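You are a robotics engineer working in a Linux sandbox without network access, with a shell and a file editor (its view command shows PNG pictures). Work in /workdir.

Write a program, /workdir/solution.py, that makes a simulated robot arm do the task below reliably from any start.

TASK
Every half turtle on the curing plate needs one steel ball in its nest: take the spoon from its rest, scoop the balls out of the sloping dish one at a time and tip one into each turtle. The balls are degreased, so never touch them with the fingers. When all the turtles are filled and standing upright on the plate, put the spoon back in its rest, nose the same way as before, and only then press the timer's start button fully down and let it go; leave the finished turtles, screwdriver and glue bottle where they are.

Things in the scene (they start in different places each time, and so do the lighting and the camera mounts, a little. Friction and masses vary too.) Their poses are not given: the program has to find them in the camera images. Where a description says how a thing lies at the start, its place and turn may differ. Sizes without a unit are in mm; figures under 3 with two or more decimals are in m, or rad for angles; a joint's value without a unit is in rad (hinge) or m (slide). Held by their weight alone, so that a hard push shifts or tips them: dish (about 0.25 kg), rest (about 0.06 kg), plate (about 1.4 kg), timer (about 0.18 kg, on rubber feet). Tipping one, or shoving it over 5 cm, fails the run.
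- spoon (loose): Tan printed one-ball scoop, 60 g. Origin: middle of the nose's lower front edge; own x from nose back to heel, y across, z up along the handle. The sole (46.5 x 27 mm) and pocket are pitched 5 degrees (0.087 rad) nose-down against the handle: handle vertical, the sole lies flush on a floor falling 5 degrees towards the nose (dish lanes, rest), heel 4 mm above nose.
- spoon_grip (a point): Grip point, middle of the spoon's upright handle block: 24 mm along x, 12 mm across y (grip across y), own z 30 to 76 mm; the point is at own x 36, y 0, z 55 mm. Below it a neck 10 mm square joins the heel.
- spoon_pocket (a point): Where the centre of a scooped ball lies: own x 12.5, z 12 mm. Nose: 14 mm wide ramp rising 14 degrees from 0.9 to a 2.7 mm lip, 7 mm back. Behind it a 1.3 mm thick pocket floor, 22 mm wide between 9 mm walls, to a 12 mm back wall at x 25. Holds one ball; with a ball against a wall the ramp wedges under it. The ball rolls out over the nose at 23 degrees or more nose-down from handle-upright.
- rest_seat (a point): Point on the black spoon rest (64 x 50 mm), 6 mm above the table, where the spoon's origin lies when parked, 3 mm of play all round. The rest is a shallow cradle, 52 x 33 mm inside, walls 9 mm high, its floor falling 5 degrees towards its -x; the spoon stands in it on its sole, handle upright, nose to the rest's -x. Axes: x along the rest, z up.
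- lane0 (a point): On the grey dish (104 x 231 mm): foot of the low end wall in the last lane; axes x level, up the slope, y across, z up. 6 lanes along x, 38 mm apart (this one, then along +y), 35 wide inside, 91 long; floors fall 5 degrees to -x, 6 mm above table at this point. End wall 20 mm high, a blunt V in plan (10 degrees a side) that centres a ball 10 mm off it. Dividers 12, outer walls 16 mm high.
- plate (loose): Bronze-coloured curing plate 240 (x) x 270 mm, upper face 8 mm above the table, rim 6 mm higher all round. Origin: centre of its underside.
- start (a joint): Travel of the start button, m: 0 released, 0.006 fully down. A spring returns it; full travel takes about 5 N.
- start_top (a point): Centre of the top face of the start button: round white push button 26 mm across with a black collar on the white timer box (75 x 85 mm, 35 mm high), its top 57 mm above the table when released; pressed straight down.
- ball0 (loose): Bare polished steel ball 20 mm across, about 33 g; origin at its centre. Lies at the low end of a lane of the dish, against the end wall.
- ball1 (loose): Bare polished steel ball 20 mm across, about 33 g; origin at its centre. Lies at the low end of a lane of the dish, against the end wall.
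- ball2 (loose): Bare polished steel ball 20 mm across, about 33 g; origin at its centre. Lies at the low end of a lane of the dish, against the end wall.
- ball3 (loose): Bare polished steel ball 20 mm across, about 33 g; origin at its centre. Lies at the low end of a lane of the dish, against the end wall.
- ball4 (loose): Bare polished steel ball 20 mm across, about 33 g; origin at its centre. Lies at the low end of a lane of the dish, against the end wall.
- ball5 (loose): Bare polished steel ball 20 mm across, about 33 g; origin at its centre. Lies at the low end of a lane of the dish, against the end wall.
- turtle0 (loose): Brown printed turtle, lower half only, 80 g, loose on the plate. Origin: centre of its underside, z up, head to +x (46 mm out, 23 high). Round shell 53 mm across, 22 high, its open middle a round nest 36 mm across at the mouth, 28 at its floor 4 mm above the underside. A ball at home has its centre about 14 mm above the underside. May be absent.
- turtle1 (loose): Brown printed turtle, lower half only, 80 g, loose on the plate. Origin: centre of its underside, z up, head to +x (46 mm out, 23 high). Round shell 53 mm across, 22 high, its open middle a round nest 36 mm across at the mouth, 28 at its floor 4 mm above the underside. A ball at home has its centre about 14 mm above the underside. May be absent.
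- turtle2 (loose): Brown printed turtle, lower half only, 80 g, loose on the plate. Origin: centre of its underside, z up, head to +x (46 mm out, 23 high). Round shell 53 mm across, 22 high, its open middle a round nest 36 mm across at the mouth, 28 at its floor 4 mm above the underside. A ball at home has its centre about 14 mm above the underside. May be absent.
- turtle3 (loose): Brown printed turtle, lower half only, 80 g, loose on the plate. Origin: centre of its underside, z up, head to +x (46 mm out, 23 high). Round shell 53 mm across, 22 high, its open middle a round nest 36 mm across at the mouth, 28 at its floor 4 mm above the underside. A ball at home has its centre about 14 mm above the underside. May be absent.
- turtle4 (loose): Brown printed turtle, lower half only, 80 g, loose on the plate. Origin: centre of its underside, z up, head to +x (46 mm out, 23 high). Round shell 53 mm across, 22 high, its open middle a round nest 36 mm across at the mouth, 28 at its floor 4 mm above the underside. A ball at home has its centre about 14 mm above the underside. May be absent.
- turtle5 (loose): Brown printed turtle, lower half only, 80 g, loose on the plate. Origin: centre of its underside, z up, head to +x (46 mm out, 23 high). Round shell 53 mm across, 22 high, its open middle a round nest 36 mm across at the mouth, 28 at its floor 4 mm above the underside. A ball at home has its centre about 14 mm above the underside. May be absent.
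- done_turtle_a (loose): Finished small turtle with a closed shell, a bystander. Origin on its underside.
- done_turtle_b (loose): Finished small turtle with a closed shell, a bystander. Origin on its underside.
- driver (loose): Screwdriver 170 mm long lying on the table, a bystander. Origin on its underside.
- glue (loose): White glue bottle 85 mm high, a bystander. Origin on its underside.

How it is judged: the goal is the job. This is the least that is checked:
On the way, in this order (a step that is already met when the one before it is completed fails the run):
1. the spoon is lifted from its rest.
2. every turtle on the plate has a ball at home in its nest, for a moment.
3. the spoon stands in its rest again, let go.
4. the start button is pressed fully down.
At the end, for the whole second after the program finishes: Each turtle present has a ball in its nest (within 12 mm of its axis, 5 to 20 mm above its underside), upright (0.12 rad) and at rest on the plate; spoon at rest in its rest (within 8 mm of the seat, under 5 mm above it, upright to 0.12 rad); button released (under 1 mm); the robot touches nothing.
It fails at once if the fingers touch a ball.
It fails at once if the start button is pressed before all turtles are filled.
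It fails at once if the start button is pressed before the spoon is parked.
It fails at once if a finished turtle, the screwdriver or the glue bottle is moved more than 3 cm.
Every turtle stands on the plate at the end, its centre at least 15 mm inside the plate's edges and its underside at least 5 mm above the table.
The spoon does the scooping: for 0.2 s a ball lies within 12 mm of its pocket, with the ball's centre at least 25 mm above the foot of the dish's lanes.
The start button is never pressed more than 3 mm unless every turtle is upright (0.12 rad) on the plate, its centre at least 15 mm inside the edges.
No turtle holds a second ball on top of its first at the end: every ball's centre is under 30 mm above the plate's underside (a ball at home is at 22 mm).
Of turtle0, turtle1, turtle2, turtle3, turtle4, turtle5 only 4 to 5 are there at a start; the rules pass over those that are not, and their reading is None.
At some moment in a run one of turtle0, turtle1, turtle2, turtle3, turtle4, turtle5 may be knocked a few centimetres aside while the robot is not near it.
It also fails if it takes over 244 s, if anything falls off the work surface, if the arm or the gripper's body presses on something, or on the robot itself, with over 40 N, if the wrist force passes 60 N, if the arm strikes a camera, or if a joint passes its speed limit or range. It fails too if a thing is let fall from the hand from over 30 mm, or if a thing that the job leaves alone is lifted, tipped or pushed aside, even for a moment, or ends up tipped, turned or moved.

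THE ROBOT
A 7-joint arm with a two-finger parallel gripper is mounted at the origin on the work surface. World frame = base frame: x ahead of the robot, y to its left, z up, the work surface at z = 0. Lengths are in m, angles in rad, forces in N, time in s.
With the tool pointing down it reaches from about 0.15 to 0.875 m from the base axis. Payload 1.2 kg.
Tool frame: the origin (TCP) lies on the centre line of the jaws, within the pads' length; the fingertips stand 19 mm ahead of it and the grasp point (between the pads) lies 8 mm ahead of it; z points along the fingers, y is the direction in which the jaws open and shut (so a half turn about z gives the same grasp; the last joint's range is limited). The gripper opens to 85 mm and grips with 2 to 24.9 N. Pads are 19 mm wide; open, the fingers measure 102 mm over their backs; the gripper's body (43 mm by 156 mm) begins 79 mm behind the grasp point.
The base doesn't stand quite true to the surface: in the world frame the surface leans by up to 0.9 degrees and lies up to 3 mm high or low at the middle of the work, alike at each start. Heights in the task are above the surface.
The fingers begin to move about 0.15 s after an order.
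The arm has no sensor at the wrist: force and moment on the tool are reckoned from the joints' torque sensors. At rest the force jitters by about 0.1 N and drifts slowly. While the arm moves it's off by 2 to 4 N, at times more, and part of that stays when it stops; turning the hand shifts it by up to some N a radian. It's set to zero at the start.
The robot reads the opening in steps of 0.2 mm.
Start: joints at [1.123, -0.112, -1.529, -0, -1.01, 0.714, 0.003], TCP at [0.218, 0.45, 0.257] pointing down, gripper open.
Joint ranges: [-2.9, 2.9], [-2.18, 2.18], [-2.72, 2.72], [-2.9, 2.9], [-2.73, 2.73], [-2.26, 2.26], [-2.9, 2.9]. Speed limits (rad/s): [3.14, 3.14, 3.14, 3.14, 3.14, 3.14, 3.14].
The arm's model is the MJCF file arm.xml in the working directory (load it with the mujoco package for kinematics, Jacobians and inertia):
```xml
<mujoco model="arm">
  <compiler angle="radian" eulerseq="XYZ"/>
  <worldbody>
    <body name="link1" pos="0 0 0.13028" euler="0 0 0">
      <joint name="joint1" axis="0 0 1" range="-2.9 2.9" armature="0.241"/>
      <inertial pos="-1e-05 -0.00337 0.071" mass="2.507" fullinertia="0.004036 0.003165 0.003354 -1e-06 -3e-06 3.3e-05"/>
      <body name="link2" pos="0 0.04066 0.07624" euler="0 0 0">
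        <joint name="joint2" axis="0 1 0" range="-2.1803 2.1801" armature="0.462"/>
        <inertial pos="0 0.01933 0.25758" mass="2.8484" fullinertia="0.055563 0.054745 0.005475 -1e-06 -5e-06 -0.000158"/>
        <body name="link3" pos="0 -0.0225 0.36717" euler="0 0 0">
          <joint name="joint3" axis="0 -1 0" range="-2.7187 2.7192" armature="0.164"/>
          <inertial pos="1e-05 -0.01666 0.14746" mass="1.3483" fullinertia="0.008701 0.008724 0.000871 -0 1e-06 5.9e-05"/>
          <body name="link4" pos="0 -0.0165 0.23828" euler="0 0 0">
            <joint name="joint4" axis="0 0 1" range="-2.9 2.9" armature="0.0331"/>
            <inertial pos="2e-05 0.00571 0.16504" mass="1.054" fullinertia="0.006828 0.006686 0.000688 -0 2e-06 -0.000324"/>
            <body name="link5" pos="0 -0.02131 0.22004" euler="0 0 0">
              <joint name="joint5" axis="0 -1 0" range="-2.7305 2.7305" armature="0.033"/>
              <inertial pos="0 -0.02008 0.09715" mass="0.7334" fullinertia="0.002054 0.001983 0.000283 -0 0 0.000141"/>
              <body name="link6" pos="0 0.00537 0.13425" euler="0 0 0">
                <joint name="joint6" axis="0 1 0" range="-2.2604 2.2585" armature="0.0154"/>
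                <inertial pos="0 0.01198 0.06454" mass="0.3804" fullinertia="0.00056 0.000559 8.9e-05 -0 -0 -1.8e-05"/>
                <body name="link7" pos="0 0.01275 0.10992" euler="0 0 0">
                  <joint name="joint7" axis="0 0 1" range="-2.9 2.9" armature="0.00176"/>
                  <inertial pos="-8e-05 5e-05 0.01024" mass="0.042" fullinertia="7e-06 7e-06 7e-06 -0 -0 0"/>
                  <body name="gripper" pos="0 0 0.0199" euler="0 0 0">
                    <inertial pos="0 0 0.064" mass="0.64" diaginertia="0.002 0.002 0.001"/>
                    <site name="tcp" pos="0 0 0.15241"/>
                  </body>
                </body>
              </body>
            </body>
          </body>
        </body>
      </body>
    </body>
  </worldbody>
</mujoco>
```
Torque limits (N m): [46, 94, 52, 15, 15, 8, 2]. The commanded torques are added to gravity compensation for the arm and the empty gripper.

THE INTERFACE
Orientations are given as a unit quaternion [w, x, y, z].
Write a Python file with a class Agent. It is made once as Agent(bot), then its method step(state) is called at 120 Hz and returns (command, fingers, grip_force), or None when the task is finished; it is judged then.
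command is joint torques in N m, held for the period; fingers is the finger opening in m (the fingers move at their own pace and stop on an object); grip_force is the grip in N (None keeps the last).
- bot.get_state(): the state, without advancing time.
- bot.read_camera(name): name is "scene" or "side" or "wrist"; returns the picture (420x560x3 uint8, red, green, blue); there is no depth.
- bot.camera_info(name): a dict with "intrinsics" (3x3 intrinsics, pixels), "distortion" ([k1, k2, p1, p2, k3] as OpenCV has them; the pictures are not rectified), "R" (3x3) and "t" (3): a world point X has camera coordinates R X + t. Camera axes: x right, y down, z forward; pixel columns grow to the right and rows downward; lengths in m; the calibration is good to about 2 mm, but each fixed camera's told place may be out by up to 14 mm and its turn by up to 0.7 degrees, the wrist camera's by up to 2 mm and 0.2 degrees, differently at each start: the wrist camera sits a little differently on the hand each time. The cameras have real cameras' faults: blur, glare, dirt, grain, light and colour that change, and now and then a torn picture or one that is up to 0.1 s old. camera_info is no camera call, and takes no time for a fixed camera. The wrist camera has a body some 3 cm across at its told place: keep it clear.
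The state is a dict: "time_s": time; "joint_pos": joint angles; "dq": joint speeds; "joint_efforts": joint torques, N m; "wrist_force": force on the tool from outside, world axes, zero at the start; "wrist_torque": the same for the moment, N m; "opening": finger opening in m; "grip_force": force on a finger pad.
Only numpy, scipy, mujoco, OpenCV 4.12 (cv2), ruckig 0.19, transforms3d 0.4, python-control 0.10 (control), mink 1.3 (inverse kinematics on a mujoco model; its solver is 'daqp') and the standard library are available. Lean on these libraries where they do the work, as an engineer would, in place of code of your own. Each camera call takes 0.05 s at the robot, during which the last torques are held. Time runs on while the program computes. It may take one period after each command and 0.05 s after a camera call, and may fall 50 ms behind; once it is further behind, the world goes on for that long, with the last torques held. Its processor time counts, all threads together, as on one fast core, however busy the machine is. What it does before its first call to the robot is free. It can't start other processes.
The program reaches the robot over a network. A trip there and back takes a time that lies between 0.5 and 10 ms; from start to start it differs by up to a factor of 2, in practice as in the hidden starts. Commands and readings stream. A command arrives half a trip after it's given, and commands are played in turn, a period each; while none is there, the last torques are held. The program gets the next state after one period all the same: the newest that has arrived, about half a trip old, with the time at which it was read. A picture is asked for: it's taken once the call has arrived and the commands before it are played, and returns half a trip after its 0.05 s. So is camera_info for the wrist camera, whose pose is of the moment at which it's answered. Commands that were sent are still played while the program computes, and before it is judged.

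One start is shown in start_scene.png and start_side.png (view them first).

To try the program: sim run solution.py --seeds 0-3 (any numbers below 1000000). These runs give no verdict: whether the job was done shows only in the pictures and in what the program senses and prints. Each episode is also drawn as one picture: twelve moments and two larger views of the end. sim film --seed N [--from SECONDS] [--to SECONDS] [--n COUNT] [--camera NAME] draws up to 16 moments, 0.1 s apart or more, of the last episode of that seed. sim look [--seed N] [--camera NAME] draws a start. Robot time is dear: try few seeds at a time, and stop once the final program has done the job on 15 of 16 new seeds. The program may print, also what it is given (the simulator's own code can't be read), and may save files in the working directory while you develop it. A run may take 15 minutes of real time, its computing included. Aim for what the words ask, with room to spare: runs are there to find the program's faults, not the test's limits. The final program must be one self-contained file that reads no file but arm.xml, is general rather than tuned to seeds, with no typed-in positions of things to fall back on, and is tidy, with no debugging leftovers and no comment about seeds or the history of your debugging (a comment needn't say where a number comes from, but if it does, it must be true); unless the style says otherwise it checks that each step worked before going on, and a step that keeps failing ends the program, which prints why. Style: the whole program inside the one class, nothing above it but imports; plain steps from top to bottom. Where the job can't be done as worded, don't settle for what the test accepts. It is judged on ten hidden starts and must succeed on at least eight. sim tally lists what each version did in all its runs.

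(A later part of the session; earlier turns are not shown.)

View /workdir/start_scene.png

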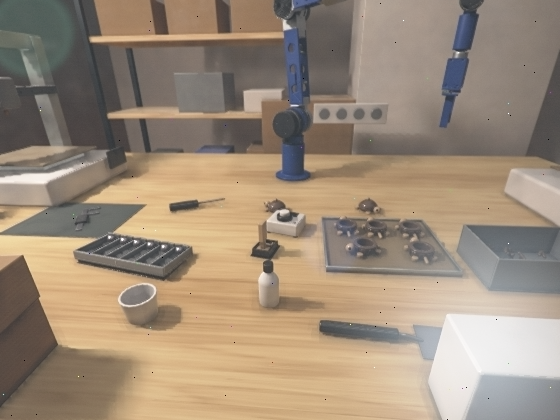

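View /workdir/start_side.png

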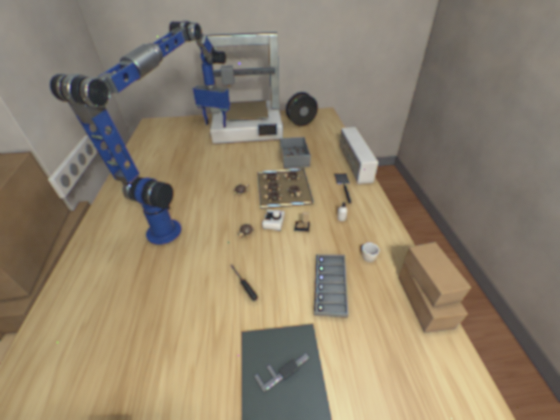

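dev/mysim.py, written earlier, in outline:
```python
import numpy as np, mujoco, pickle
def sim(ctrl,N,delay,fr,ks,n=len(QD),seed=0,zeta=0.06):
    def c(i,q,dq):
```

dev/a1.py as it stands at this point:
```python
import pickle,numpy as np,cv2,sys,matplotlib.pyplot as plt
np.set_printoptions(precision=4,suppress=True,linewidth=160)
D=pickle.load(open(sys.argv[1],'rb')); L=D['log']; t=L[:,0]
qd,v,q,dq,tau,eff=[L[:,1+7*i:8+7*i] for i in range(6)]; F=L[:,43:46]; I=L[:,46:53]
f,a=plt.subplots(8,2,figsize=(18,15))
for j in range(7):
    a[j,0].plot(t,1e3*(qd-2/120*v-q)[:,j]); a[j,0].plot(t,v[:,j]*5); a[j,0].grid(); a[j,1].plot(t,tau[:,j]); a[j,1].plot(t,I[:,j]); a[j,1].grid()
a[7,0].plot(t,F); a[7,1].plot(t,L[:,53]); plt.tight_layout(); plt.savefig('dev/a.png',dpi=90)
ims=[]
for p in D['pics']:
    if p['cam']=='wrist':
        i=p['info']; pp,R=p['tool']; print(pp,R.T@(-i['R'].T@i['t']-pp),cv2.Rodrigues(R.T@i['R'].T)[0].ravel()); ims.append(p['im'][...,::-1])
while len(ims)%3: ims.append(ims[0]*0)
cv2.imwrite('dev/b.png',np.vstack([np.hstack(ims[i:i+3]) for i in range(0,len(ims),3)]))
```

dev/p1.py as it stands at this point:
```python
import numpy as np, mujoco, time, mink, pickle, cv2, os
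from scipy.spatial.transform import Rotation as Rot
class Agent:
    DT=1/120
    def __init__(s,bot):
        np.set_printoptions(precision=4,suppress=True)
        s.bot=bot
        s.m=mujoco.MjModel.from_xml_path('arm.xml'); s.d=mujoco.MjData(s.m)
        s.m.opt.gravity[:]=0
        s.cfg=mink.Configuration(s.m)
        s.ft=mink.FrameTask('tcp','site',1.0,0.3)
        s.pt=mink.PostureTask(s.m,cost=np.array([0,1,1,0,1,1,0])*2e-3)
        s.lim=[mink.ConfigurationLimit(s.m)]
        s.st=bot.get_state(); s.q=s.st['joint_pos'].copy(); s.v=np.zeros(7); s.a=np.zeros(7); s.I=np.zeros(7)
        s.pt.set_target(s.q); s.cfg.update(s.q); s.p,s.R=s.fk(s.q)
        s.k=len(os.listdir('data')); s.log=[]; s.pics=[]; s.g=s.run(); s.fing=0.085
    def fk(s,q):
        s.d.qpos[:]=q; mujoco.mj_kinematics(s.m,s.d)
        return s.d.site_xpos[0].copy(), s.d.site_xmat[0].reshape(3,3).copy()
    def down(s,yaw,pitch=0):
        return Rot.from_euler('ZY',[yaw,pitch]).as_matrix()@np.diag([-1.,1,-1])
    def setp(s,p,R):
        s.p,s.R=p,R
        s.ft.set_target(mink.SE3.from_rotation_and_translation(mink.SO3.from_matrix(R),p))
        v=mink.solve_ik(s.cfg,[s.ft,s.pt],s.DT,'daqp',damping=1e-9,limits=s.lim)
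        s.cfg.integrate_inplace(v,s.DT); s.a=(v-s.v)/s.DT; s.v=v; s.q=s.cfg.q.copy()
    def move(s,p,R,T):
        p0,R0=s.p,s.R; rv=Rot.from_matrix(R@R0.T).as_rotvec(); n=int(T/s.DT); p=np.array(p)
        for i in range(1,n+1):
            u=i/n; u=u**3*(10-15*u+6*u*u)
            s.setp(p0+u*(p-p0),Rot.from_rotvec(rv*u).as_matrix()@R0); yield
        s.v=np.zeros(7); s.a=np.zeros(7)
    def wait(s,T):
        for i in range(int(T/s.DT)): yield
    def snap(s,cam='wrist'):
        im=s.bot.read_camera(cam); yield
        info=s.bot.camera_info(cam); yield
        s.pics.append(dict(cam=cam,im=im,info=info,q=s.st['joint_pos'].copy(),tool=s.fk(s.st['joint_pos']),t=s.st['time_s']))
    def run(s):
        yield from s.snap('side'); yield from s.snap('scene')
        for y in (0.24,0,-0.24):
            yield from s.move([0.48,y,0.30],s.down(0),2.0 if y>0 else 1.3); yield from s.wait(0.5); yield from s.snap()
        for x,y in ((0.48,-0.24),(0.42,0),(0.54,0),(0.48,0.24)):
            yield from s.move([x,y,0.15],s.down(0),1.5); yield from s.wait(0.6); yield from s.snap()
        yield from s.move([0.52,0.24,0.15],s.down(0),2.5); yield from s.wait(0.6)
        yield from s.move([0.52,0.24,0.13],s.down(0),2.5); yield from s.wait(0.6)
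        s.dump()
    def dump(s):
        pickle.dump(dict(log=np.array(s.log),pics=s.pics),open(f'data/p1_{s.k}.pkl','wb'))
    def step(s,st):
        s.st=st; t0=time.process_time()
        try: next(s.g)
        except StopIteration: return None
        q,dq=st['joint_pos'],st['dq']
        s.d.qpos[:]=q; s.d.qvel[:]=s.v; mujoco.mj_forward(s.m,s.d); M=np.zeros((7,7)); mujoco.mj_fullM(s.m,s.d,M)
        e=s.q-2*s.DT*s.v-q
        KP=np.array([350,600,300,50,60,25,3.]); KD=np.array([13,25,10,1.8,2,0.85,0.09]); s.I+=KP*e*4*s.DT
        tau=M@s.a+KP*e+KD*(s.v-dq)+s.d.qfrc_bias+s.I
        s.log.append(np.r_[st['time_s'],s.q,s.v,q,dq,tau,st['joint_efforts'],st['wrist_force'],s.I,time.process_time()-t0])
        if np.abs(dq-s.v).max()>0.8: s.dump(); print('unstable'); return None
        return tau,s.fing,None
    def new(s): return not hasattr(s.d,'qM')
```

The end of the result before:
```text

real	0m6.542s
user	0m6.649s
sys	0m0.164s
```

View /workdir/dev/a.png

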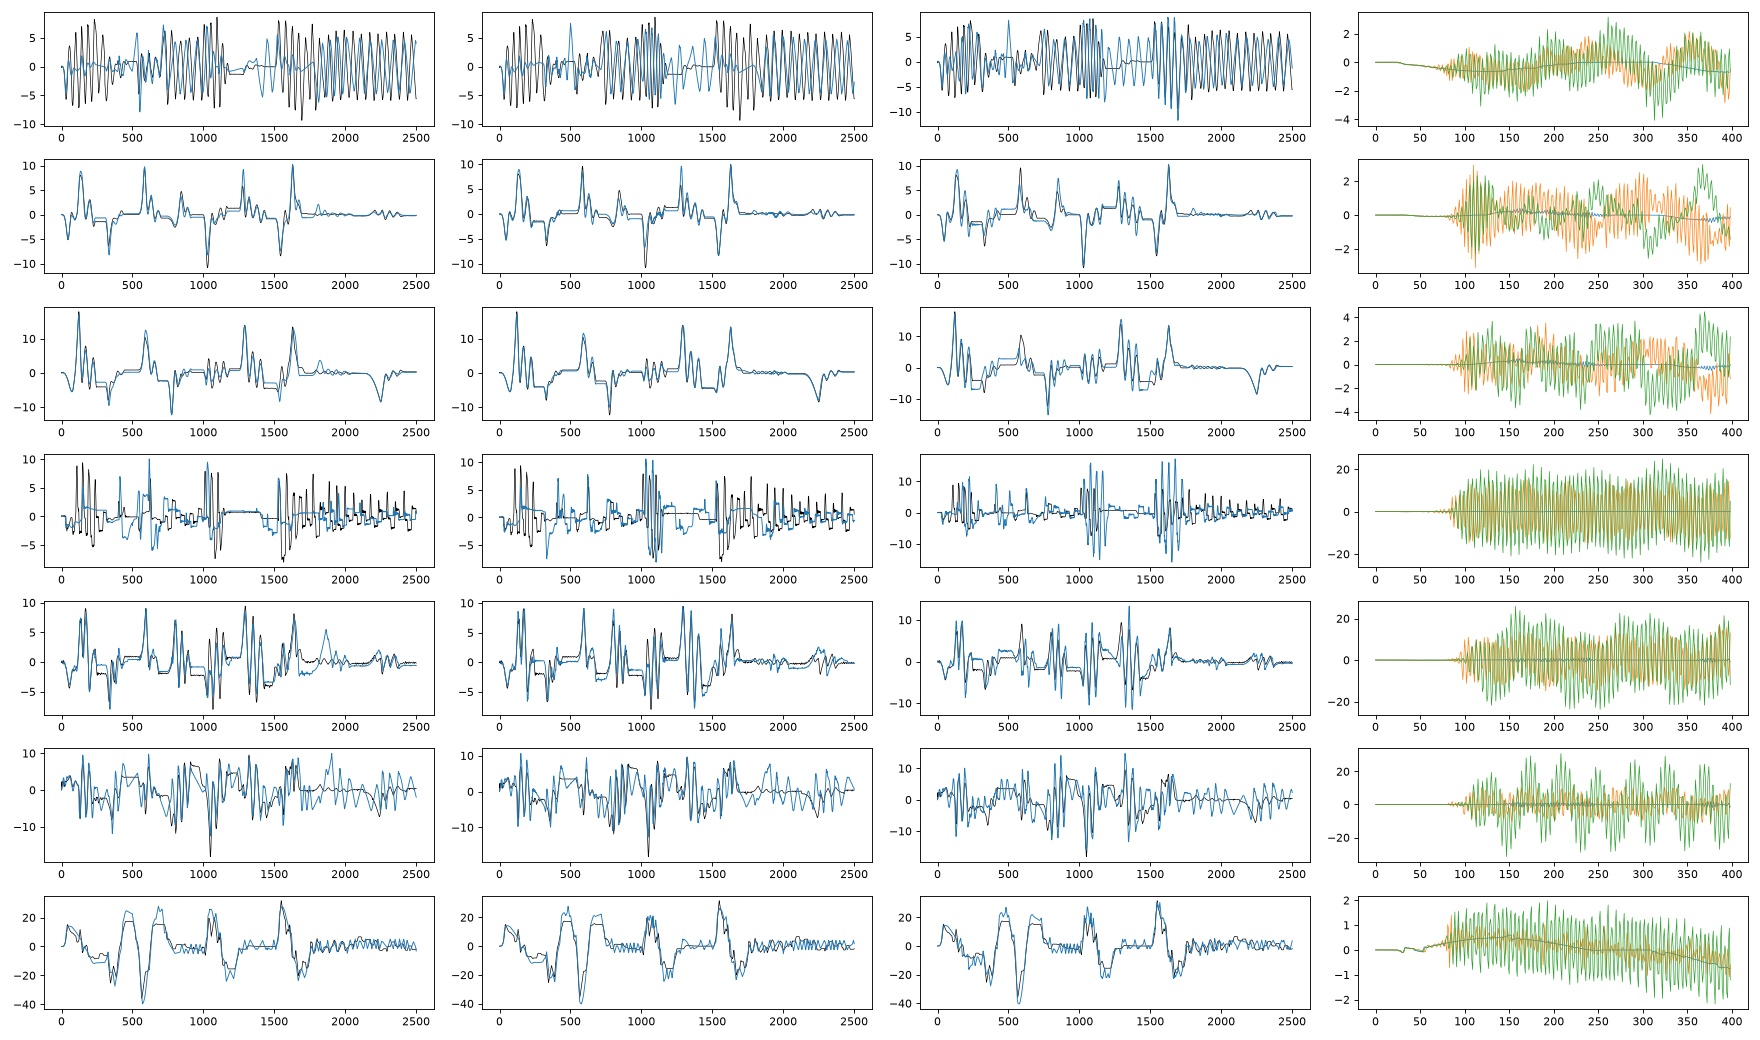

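```bash
cd /workdir; cat > dev/opt.py <<'E'
import os; os.environ['OMP_NUM_THREADS']='1'; os.environ['OPENBLAS_NUM_THREADS']='1'
import sys; sys.path.insert(0,'dev')
from mysim import *
from multiprocessing import Pool
np.set_printoptions(precision=3,suppress=True,linewidth=160)
CASES=np.array([[6,1.3,1],[16,1,1],[32,.75,1.25],[32,1.,.8]]); C=len(CASES)
def ev(X,seed=0,full=False):
    P=np.exp(np.repeat(X,C,0)); N=len(P); cs=np.tile(CASES,(len(X),1))
    KP,KD,KL,KI,FF=[P[:,i] for i in range(5)]; I=np.zeros((N,7)); last=np.tile(QD[0],(N,1)); ch=np.zeros(N); lt=np.zeros((N,7))
    def c(i,q,dq):
        e=QD[i]-V[i]/120-q; I[:]+=KP*KI*e/120; vl=(q-last)*120; last[:]=q; vp=V[max(i-1,0)]
        u=MM[i]@A[i]+KP*e+KD*(vp-dq)+KL*(vp-vl)+I+FF*FR*np.tanh(V[i]/.004)+VIS*V[i]
        ch[:]+=(((u-lt)/FR)**2).sum(1); lt[:]=u; return u
    o=sim(c,N,cs[:,0].astype(int),cs[:,1],cs[:,2],seed=seed)
    e=(QD-V/120)[:,None]-o; ce=np.einsum('tij,tnj->tni',JAC,e)*1e3
    w=np.where(np.abs(V).max(1)<.1,1,.25)[:,None]
    cost=np.sqrt((w*((ce**2).sum(2)+(e[:,:,6]*60)**2+.1*((e[:,:,3:6]*250)**2).sum(2))).mean(0))+1.0*np.sqrt(ch/len(QD))
    if full: return ce,e,cost
    return np.nan_to_num(cost.reshape(-1,C).mean(1),nan=1e9)
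if __name__=='__main__':
    mu=np.log([[250,600,300,30,40,15,2],[10,22,9,1.2,1.4,.6,.07],[6,12,6,.4,.5,.15,.02],[2]*7,[.7]*7]); sd=np.ones((5,7))*.35; rng=np.random.default_rng(0)
    with Pool(4) as p:
        for it in range(30):
            X=mu+sd*rng.normal(size=(200,5,7)); X[0]=mu; c=np.concatenate(p.starmap(ev,[(x,it) for x in np.split(X,4)])); k=np.argsort(c)[:30]
            sd=.6*sd+.4*np.sqrt(((X[k]-mu)**2).mean(0)); mu=X[k].mean(0); print(it,c[0],c[k[0]],flush=True)
    print(np.exp(mu)); print(sd); np.save('dev/gains.npy',mu)
    import matplotlib.pyplot as plt
    ce,e,cost=ev(mu[None],full=True); print(cost); f,a=plt.subplots(C,2,figsize=(20,12))
    for n in range(C): a[n,0].plot(ce[:,n]); a[n,1].plot(e[:,n]*1e3); a[n,0].grid()
    plt.tight_layout(); plt.savefig('dev/a.png',dpi=80)
E
time python dev/opt.py 2>&1 | tail -45
```

View /workdir/dev/a.png

```text
0 1.985289748864003 1.7124838667791455
1 1.7247475187372574 1.6362505634804334
2 1.6103553911523378 1.6103553911523378
3 1.580299090679028 1.580299090679028
4 1.6369632293421603 1.6033807618698233
5 1.553652486002154 1.553652486002154
6 1.521369817106746 1.521369817106746
7 1.4794673415300568 1.4794673415300568
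8 1.5052413752745644 1.5052413752745644
9 1.4837381091684434 1.4837381091684434
10 1.4949138614832969 1.4949138614832969
11 1.4962800841429313 1.4917436569076568
12 1.4881579376880145 1.4881579376880145
13 1.4554387713924597 1.4554387713924597
14 1.4752612414889925 1.464428379255319
15 1.4610444795660604 1.4610444795660604
16 1.4600328317050197 1.4508274802990195
17 1.4716494617900595 1.4638050227497248
18 1.458646969837064 1.458646969837064
19 1.4565924509234647 1.4541758636647333
20 1.4416702106355088 1.4416702106355088
21 1.4428806789337276 1.435695389461238
22 1.4555929410470376 1.4467594915662185
23 1.455014423631995 1.434452836072151
24 1.4608909753941508 1.4483998247644654
25 1.4549172080613264 1.429478058239932
26 1.4329620645131276 1.4318921268529203
27 1.4445512457441279 1.4346061683889098
28 1.4840980589811623 1.4120881824434246
29 1.4559472754416045 1.4208087574738295
[[330.234 641.739 517.736  43.005  40.003  31.298   2.314]
 [  6.997  20.861  12.436   0.886   1.64    0.398   0.068]
 [  8.465   9.685   5.643   0.252   0.337   0.349   0.028]
 [  0.839   3.028   3.758   1.34    3.22    0.713   2.496]
 [  0.879   0.849   0.9     0.389   0.807   0.533   0.841]]
[[0.031 0.08  0.05  0.081 0.049 0.048 0.186]
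 [0.102 0.071 0.11  0.183 0.102 0.263 0.262]
 [0.099 0.072 0.151 0.275 0.27  0.167 0.213]
 [0.189 0.148 0.134 0.115 0.164 0.141 0.283]
 [0.102 0.039 0.038 0.161 0.045 0.073 0.148]]
[1.525 1.339 1.442 1.443]

real	2m12.812s
user	7m48.271s
sys	0m4.555s
```

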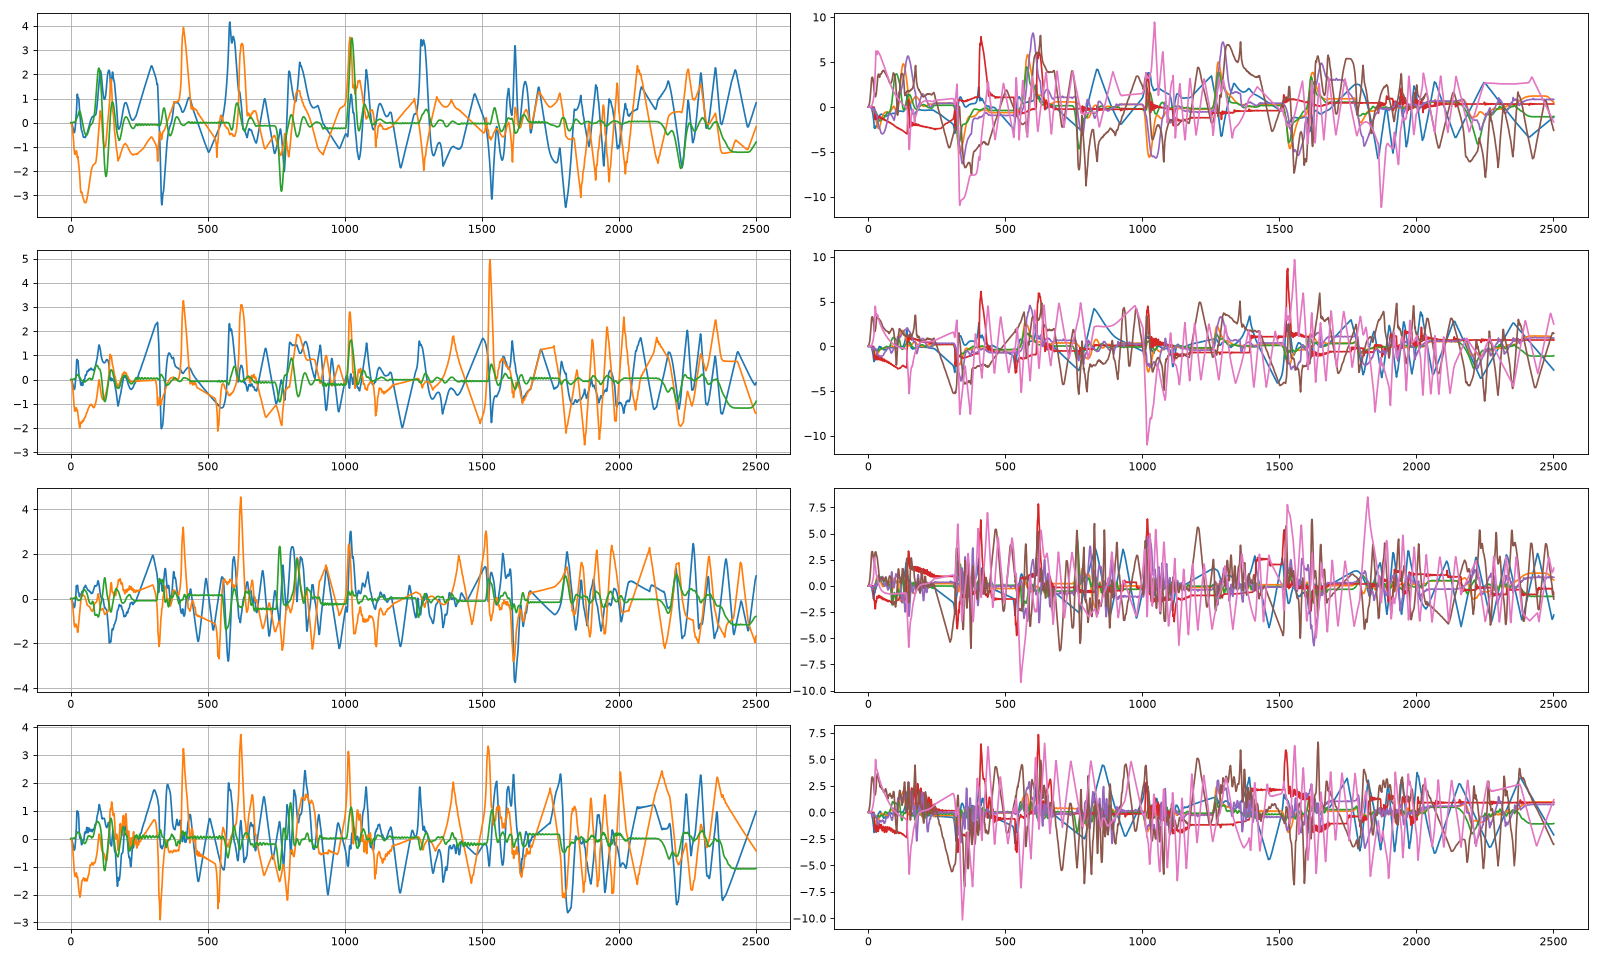

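```bash
cd /workdir; python - <<'E'
s=open('dev/p1.py').read()
a=s.index("        e=s.q-2"); b=s.index("        s.log.append")
s=s[:a]+'''        KP=np.array([330,640,500,43,40,30,2.3]); KD=np.array([8,21,12,.9,1.6,.45,.07]); KL=np.array([8.5,10,5.6,.25,.34,.35,.028]); KI=np.array([.9,3,3.5,1.4,3,.8,2.5])
        FF=np.array([.88,2.8,2.4,.1,.24,.1,.03]); VIS=np.array([.8,.8,.8,.25,.25,.25,.22])
        dt=max(st['time_s']-s.lt,s.DT); vl=(q-s.lq)/dt; s.lq=q; s.lt=st['time_s']
        e=s.q-s.DT*s.v-q; s.I+=KP*KI*e*s.DT; vp=s.v-s.a*s.DT
        tau=M@s.a+KP*e+KD*(vp-dq)+KL*(vp-vl)+s.I+FF*np.tanh(s.v/.004)+VIS*s.v+s.d.qfrc_bias
'''+s[b:]
s=s.replace("s.log=[];","s.log=[]; s.lq=s.q.copy(); s.lt=0;")
a=s.index("        yield from s.snap('side')"); b=s.index("        s.dump()\n")
s=s[:a]+'''        for y in (0.22,0,-0.22):
            yield from s.move([0.56,y,0.37],s.down(0),1.8 if y>0 else 1.1); yield from s.wait(0.3); yield from s.snap()
        for x,y in ((0.54,-0.24),(0.45,0),(0.58,0),(0.54,0.24)):
            yield from s.move([x,y,0.17],s.down(0),1.2); yield from s.wait(0.4); yield from s.snap()
'''+s[b:]
s=s.replace("s.k=len(os.listdir('data'))","s.k=int(time.time_ns()%10**9)").replace("data/p1_","data/p2_")
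open('dev/p2.py','w').write(s)
E
sed -i 's#qd-2/120#qd-1/120#' dev/a1.py
sim run dev/p2.py --seeds 1-6; ls -tr data;  python dev/a1.py data/$(ls -t data | head -1)
```

View /workdir/dev/a.png

```text
seed 1: ran (13.23 s)
  peaks (forces smoothed over 0.04 s; joint_speed as a share of its limit): {'wrist_N': 1.29, 'joint_speed': 0.26}
seed 2: ran (13.23 s)
  peaks (forces smoothed over 0.04 s; joint_speed as a share of its limit): {'wrist_N': 1.31, 'joint_speed': 0.26}
seed 3: ran (13.27 s)
  peaks (forces smoothed over 0.04 s; joint_speed as a share of its limit): {'wrist_N': 1.29, 'joint_speed': 0.26}
seed 4: ran (13.24 s)
  peaks (forces smoothed over 0.04 s; joint_speed as a share of its limit): {'wrist_N': 1.3, 'joint_speed': 0.26}
seed 5: ran (13.24 s)
  peaks (forces smoothed over 0.04 s; joint_speed as a share of its limit): {'wrist_N': 1.38, 'joint_speed': 0.26}
seed 6: ran (13.25 s)
  peaks (forces smoothed over 0.04 s; joint_speed as a share of its limit): {'wrist_N': 1.28, 'joint_speed': 0.26}
seed 1 drawn, picture: /workdir/pics/film_10_1.png
seed 2 drawn, picture: /workdir/pics/film_10_2.png
seed 3 drawn, picture: /workdir/pics/film_10_3.png
seed 4 drawn, picture: /workdir/pics/film_10_4.png
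seed 5 drawn, picture: /workdir/pics/film_10_5.png
seed 6 drawn, picture: /workdir/pics/film_10_6.png
6 run
p1_0.pkl
p1_1.pkl
p2_483406219.pkl
p2_473197894.pkl
p2_451586850.pkl
p2_563467290.pkl
p2_65489456.pkl
p2_300212256.pkl
[0.5598 0.2198 0.3701] [-0.0787  0.0088 -0.1329] [-0.2341  0.2317 -1.5588]
[0.5593 0.     0.3704] [-0.0787  0.0089 -0.1329] [-0.2341  0.2318 -1.5589]
[ 0.5607 -0.2198  0.3701] [-0.0788  0.0092 -0.1329] [-0.234   0.2318 -1.5593]
[ 0.5404 -0.2394  0.1703] [-0.0787  0.0089 -0.1329] [-0.2341  0.2318 -1.5589]
[0.4513 0.0005 0.1701] [-0.0787  0.0088 -0.1329] [-0.234   0.2317 -1.5588]
[0.5803 0.0004 0.1702] [-0.0787  0.0088 -0.1329] [-0.2341  0.2317 -1.5589]
[0.5409 0.2383 0.1701] [-0.0786  0.0088 -0.1329] [-0.2341  0.2318 -1.5588]
```

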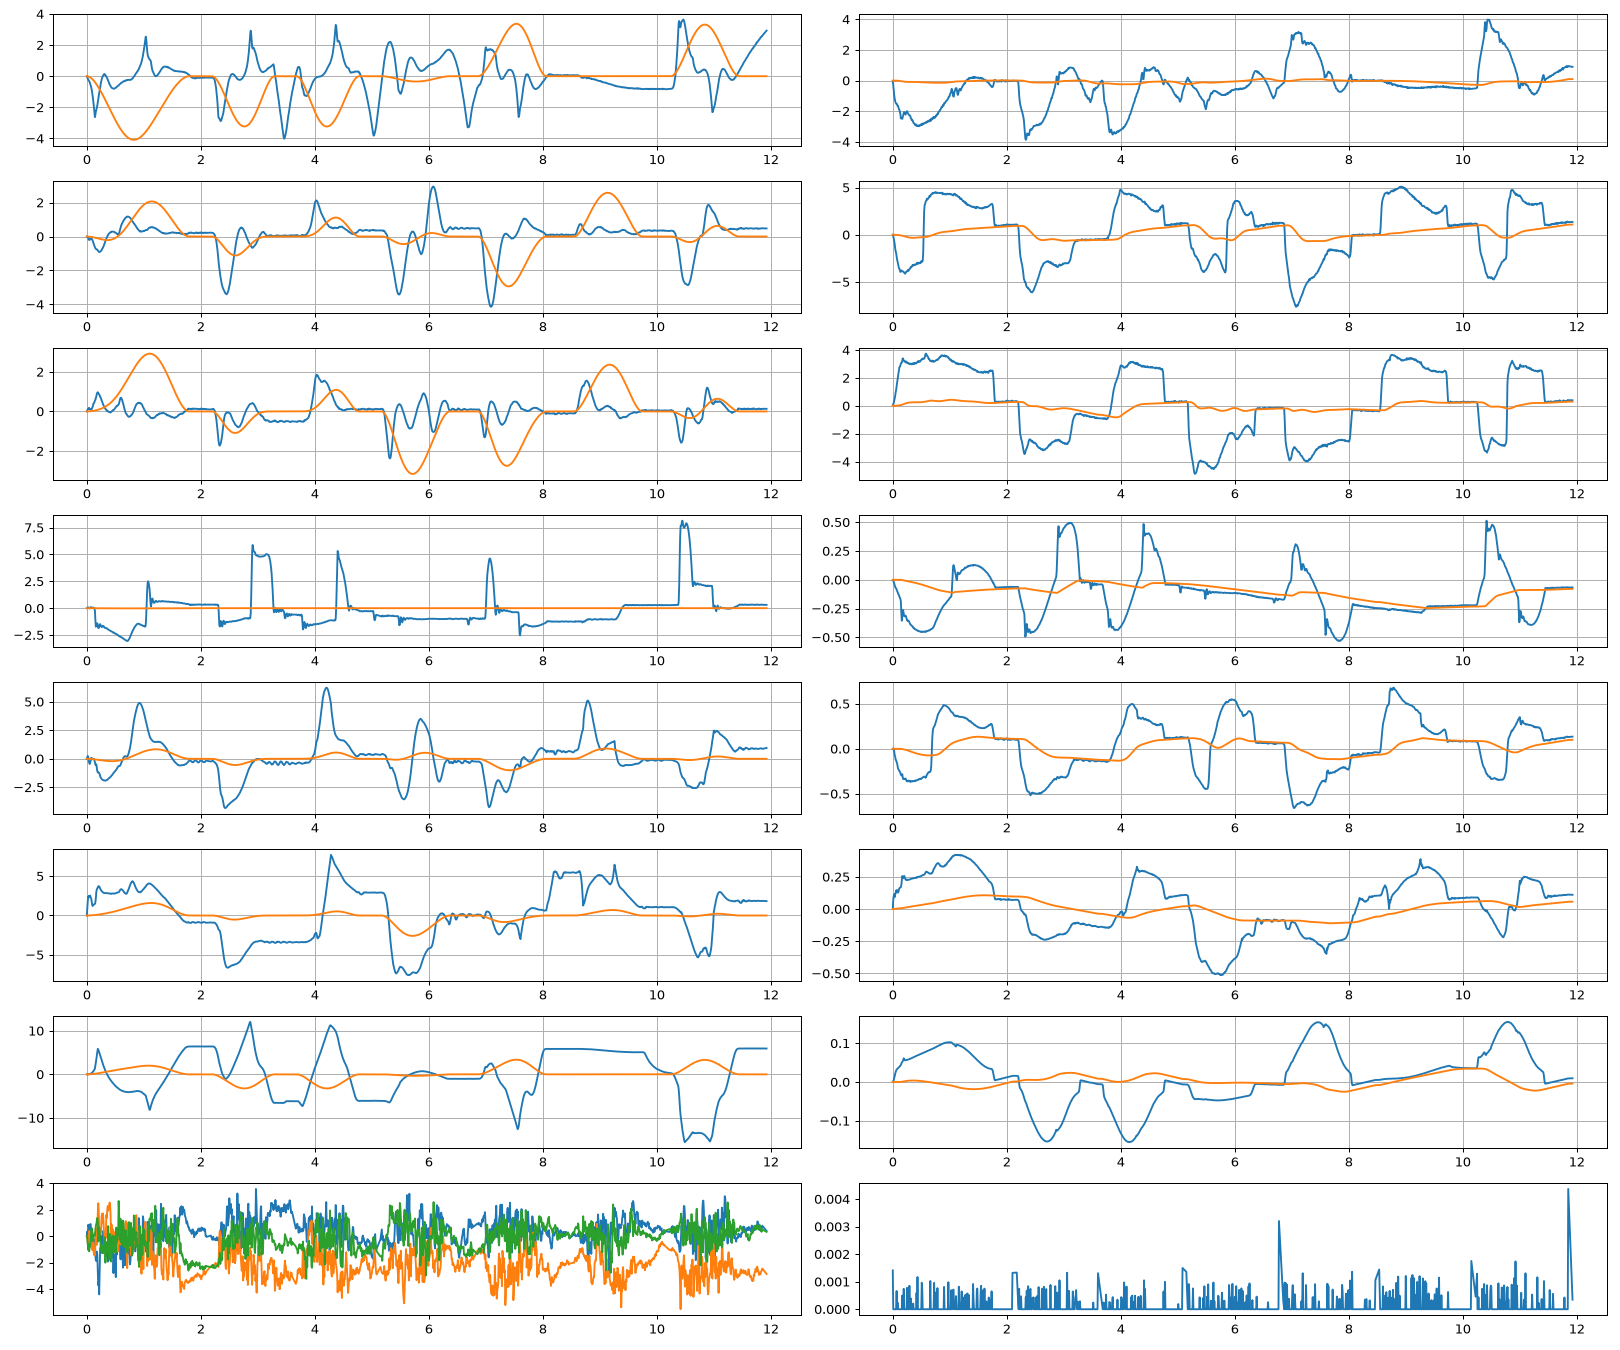

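```bash
cd /workdir; i=1; for f in $(ls -tr data/p2_*); do mv $f data/s$i.pkl; i=$((i+1)); done
cat > dev/u.py <<'E'
import pickle,numpy as np,cv2,glob
np.set_printoptions(precision=4,suppress=True,linewidth=160)
def pics(k): return [p for p in pickle.load(open(f'data/s{k}.pkl','rb'))['pics'] if p['cam']=='wrist']
def proj(info,X):
    Y=X@info['R'].T+info['t']; x=Y[...,0]/Y[...,2]; y=Y[...,1]/Y[...,2]; k1,k2,p1,p2,k3=info['distortion']; r=x*x+y*y; g=1+r*(k1+r*(k2+r*k3)); K=info['intrinsics']
    return np.stack([K[0,0]*(x*g+2*p1*x*y+p2*(r+2*x*x))+K[0,2],K[1,1]*(y*g+p1*(r+2*y*y)+2*p2*x*y)+K[1,2]],-1)
def ortho(p,c,hx,hy,res,z,yaw=0):
    u,v=np.meshgrid(np.arange(hx,-hx,-res),np.arange(hy,-hy,-res),indexing='ij'); cs,sn=np.cos(yaw),np.sin(yaw)
    uv=proj(p['info'],np.stack([c[0]+cs*u-sn*v,c[1]+sn*u+cs*v,u*0+z],-1)).astype(np.float32)
    return cv2.remap(p['im'],uv,None,cv2.INTER_CUBIC)
def mont(ims,nc,out='dev/a.png'):
    ims=list(ims)
    while len(ims)%nc: ims.append(ims[0]*0)
    cv2.imwrite(out,np.vstack([np.hstack(ims[i:i+nc]) for i in range(0,len(ims),nc)])[...,::-1])
E
cd /workdir; PYTHONPATH=dev python -c "
from u import *
mont([ortho(p,(.56,0),.26,.46,.0016,.015) for k in range(1,7) for p in pics(k)[:3]],3)
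mont([p['im'] for k in range(1,7) for p in pics(k)[3:]][:12],4,'dev/b.png')
mont([p['im'] for k in range(1,7) for p in pics(k)[3:]][12:],4,'dev/c.png')
"
```

View /workdir/dev/a.png

View /workdir/dev/b.png

View /workdir/dev/c.png

```text
Traceback (most recent call last):
  File "<string>", line 2, in <module>
    from u import *
  File "/workdir/dev/u.py", line 1, in <module>
    import pickle,numpy as np,cv2,glob
ModuleNotFoundError: No module named 'cv2'
```

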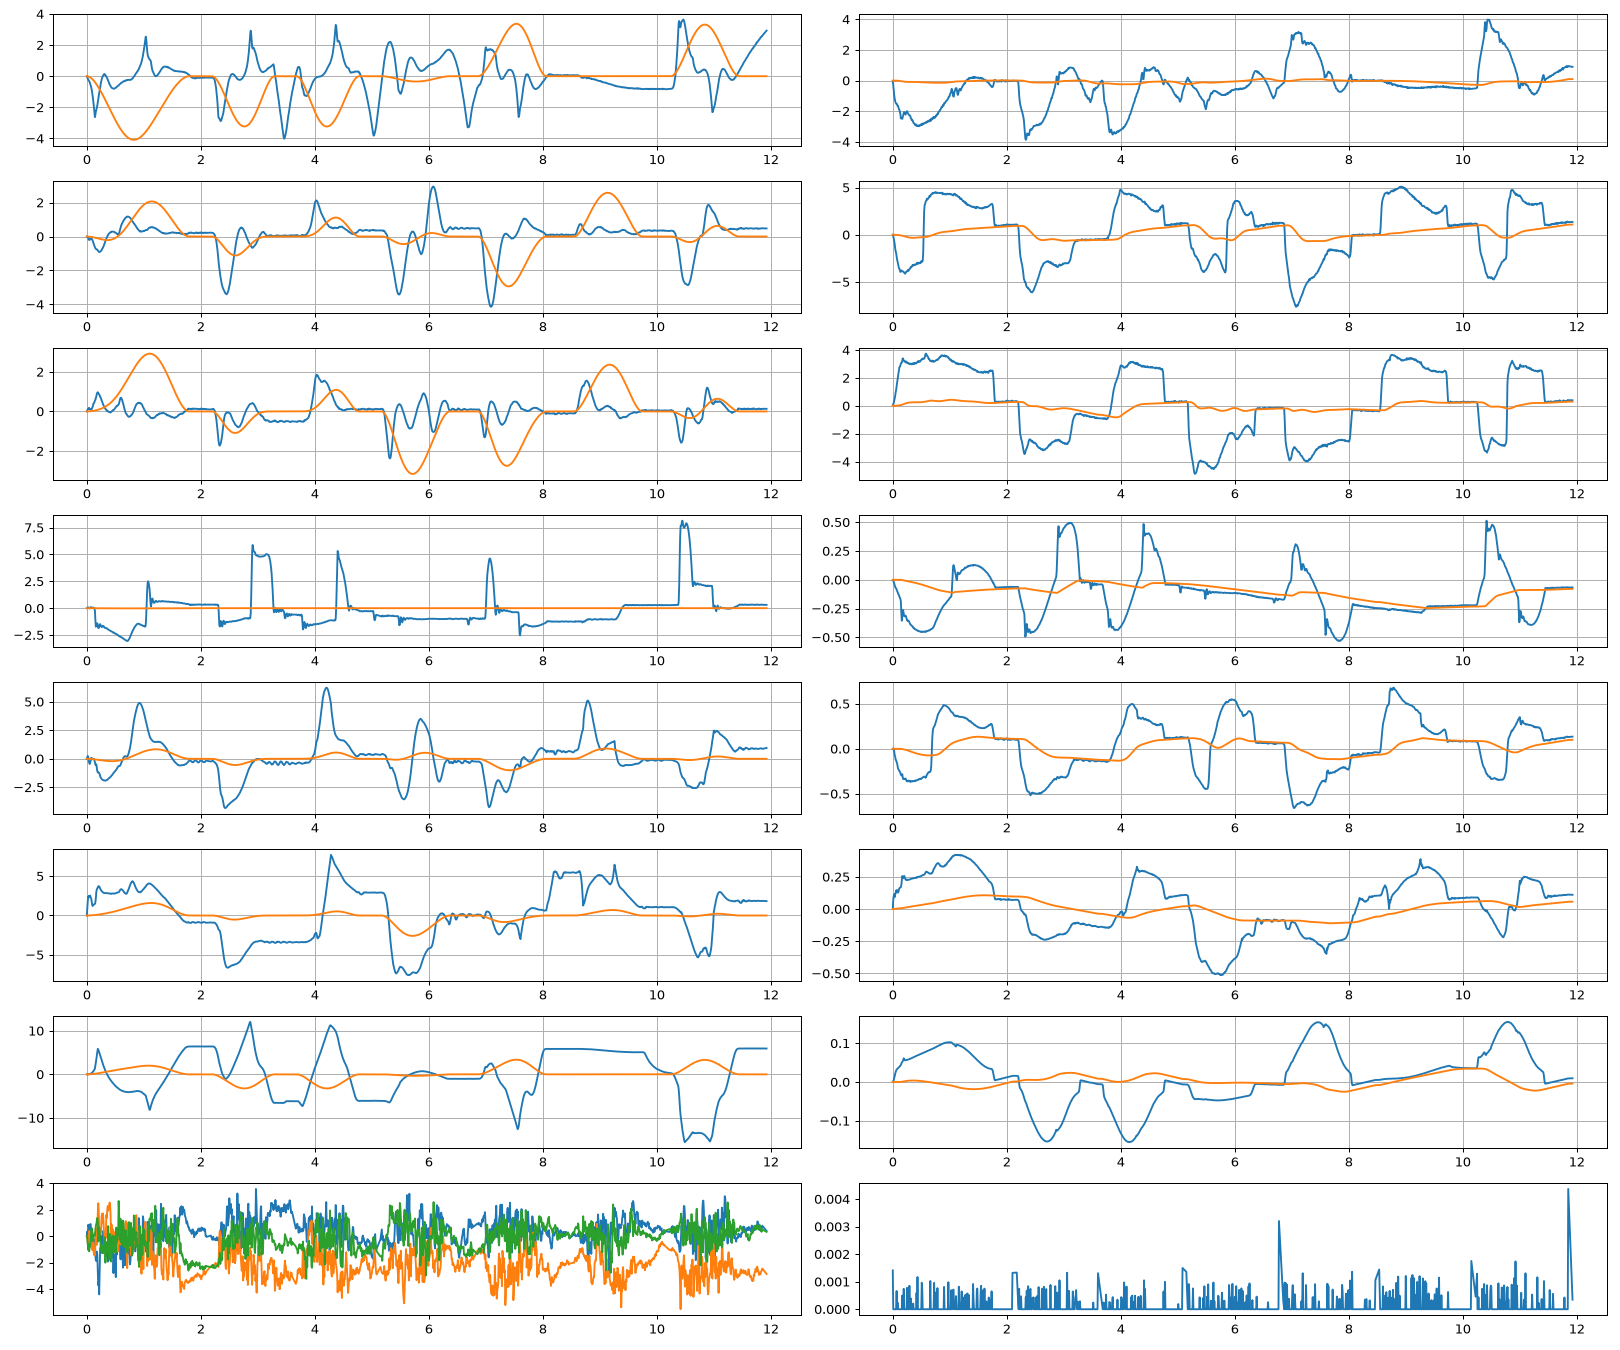

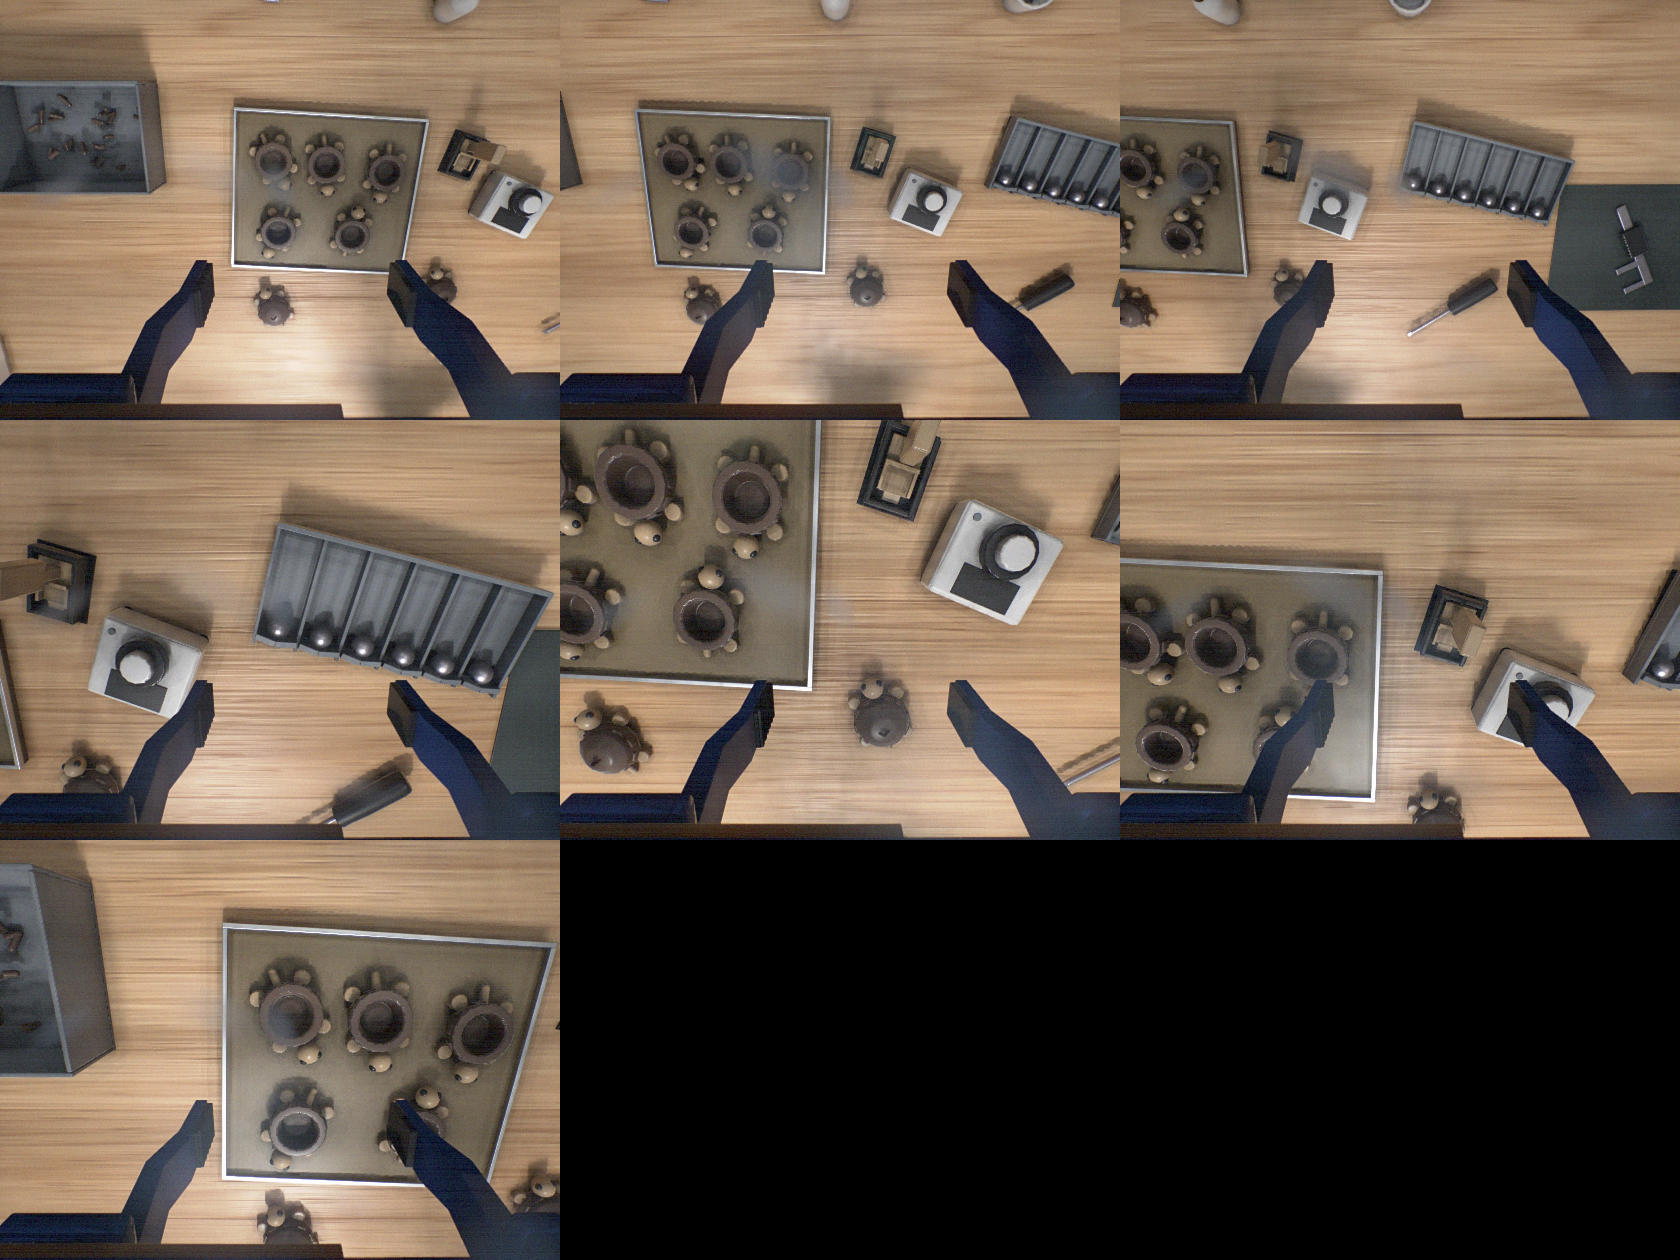

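```text
The path /workdir/dev/c.png does not exist. Please provide a valid path.
```

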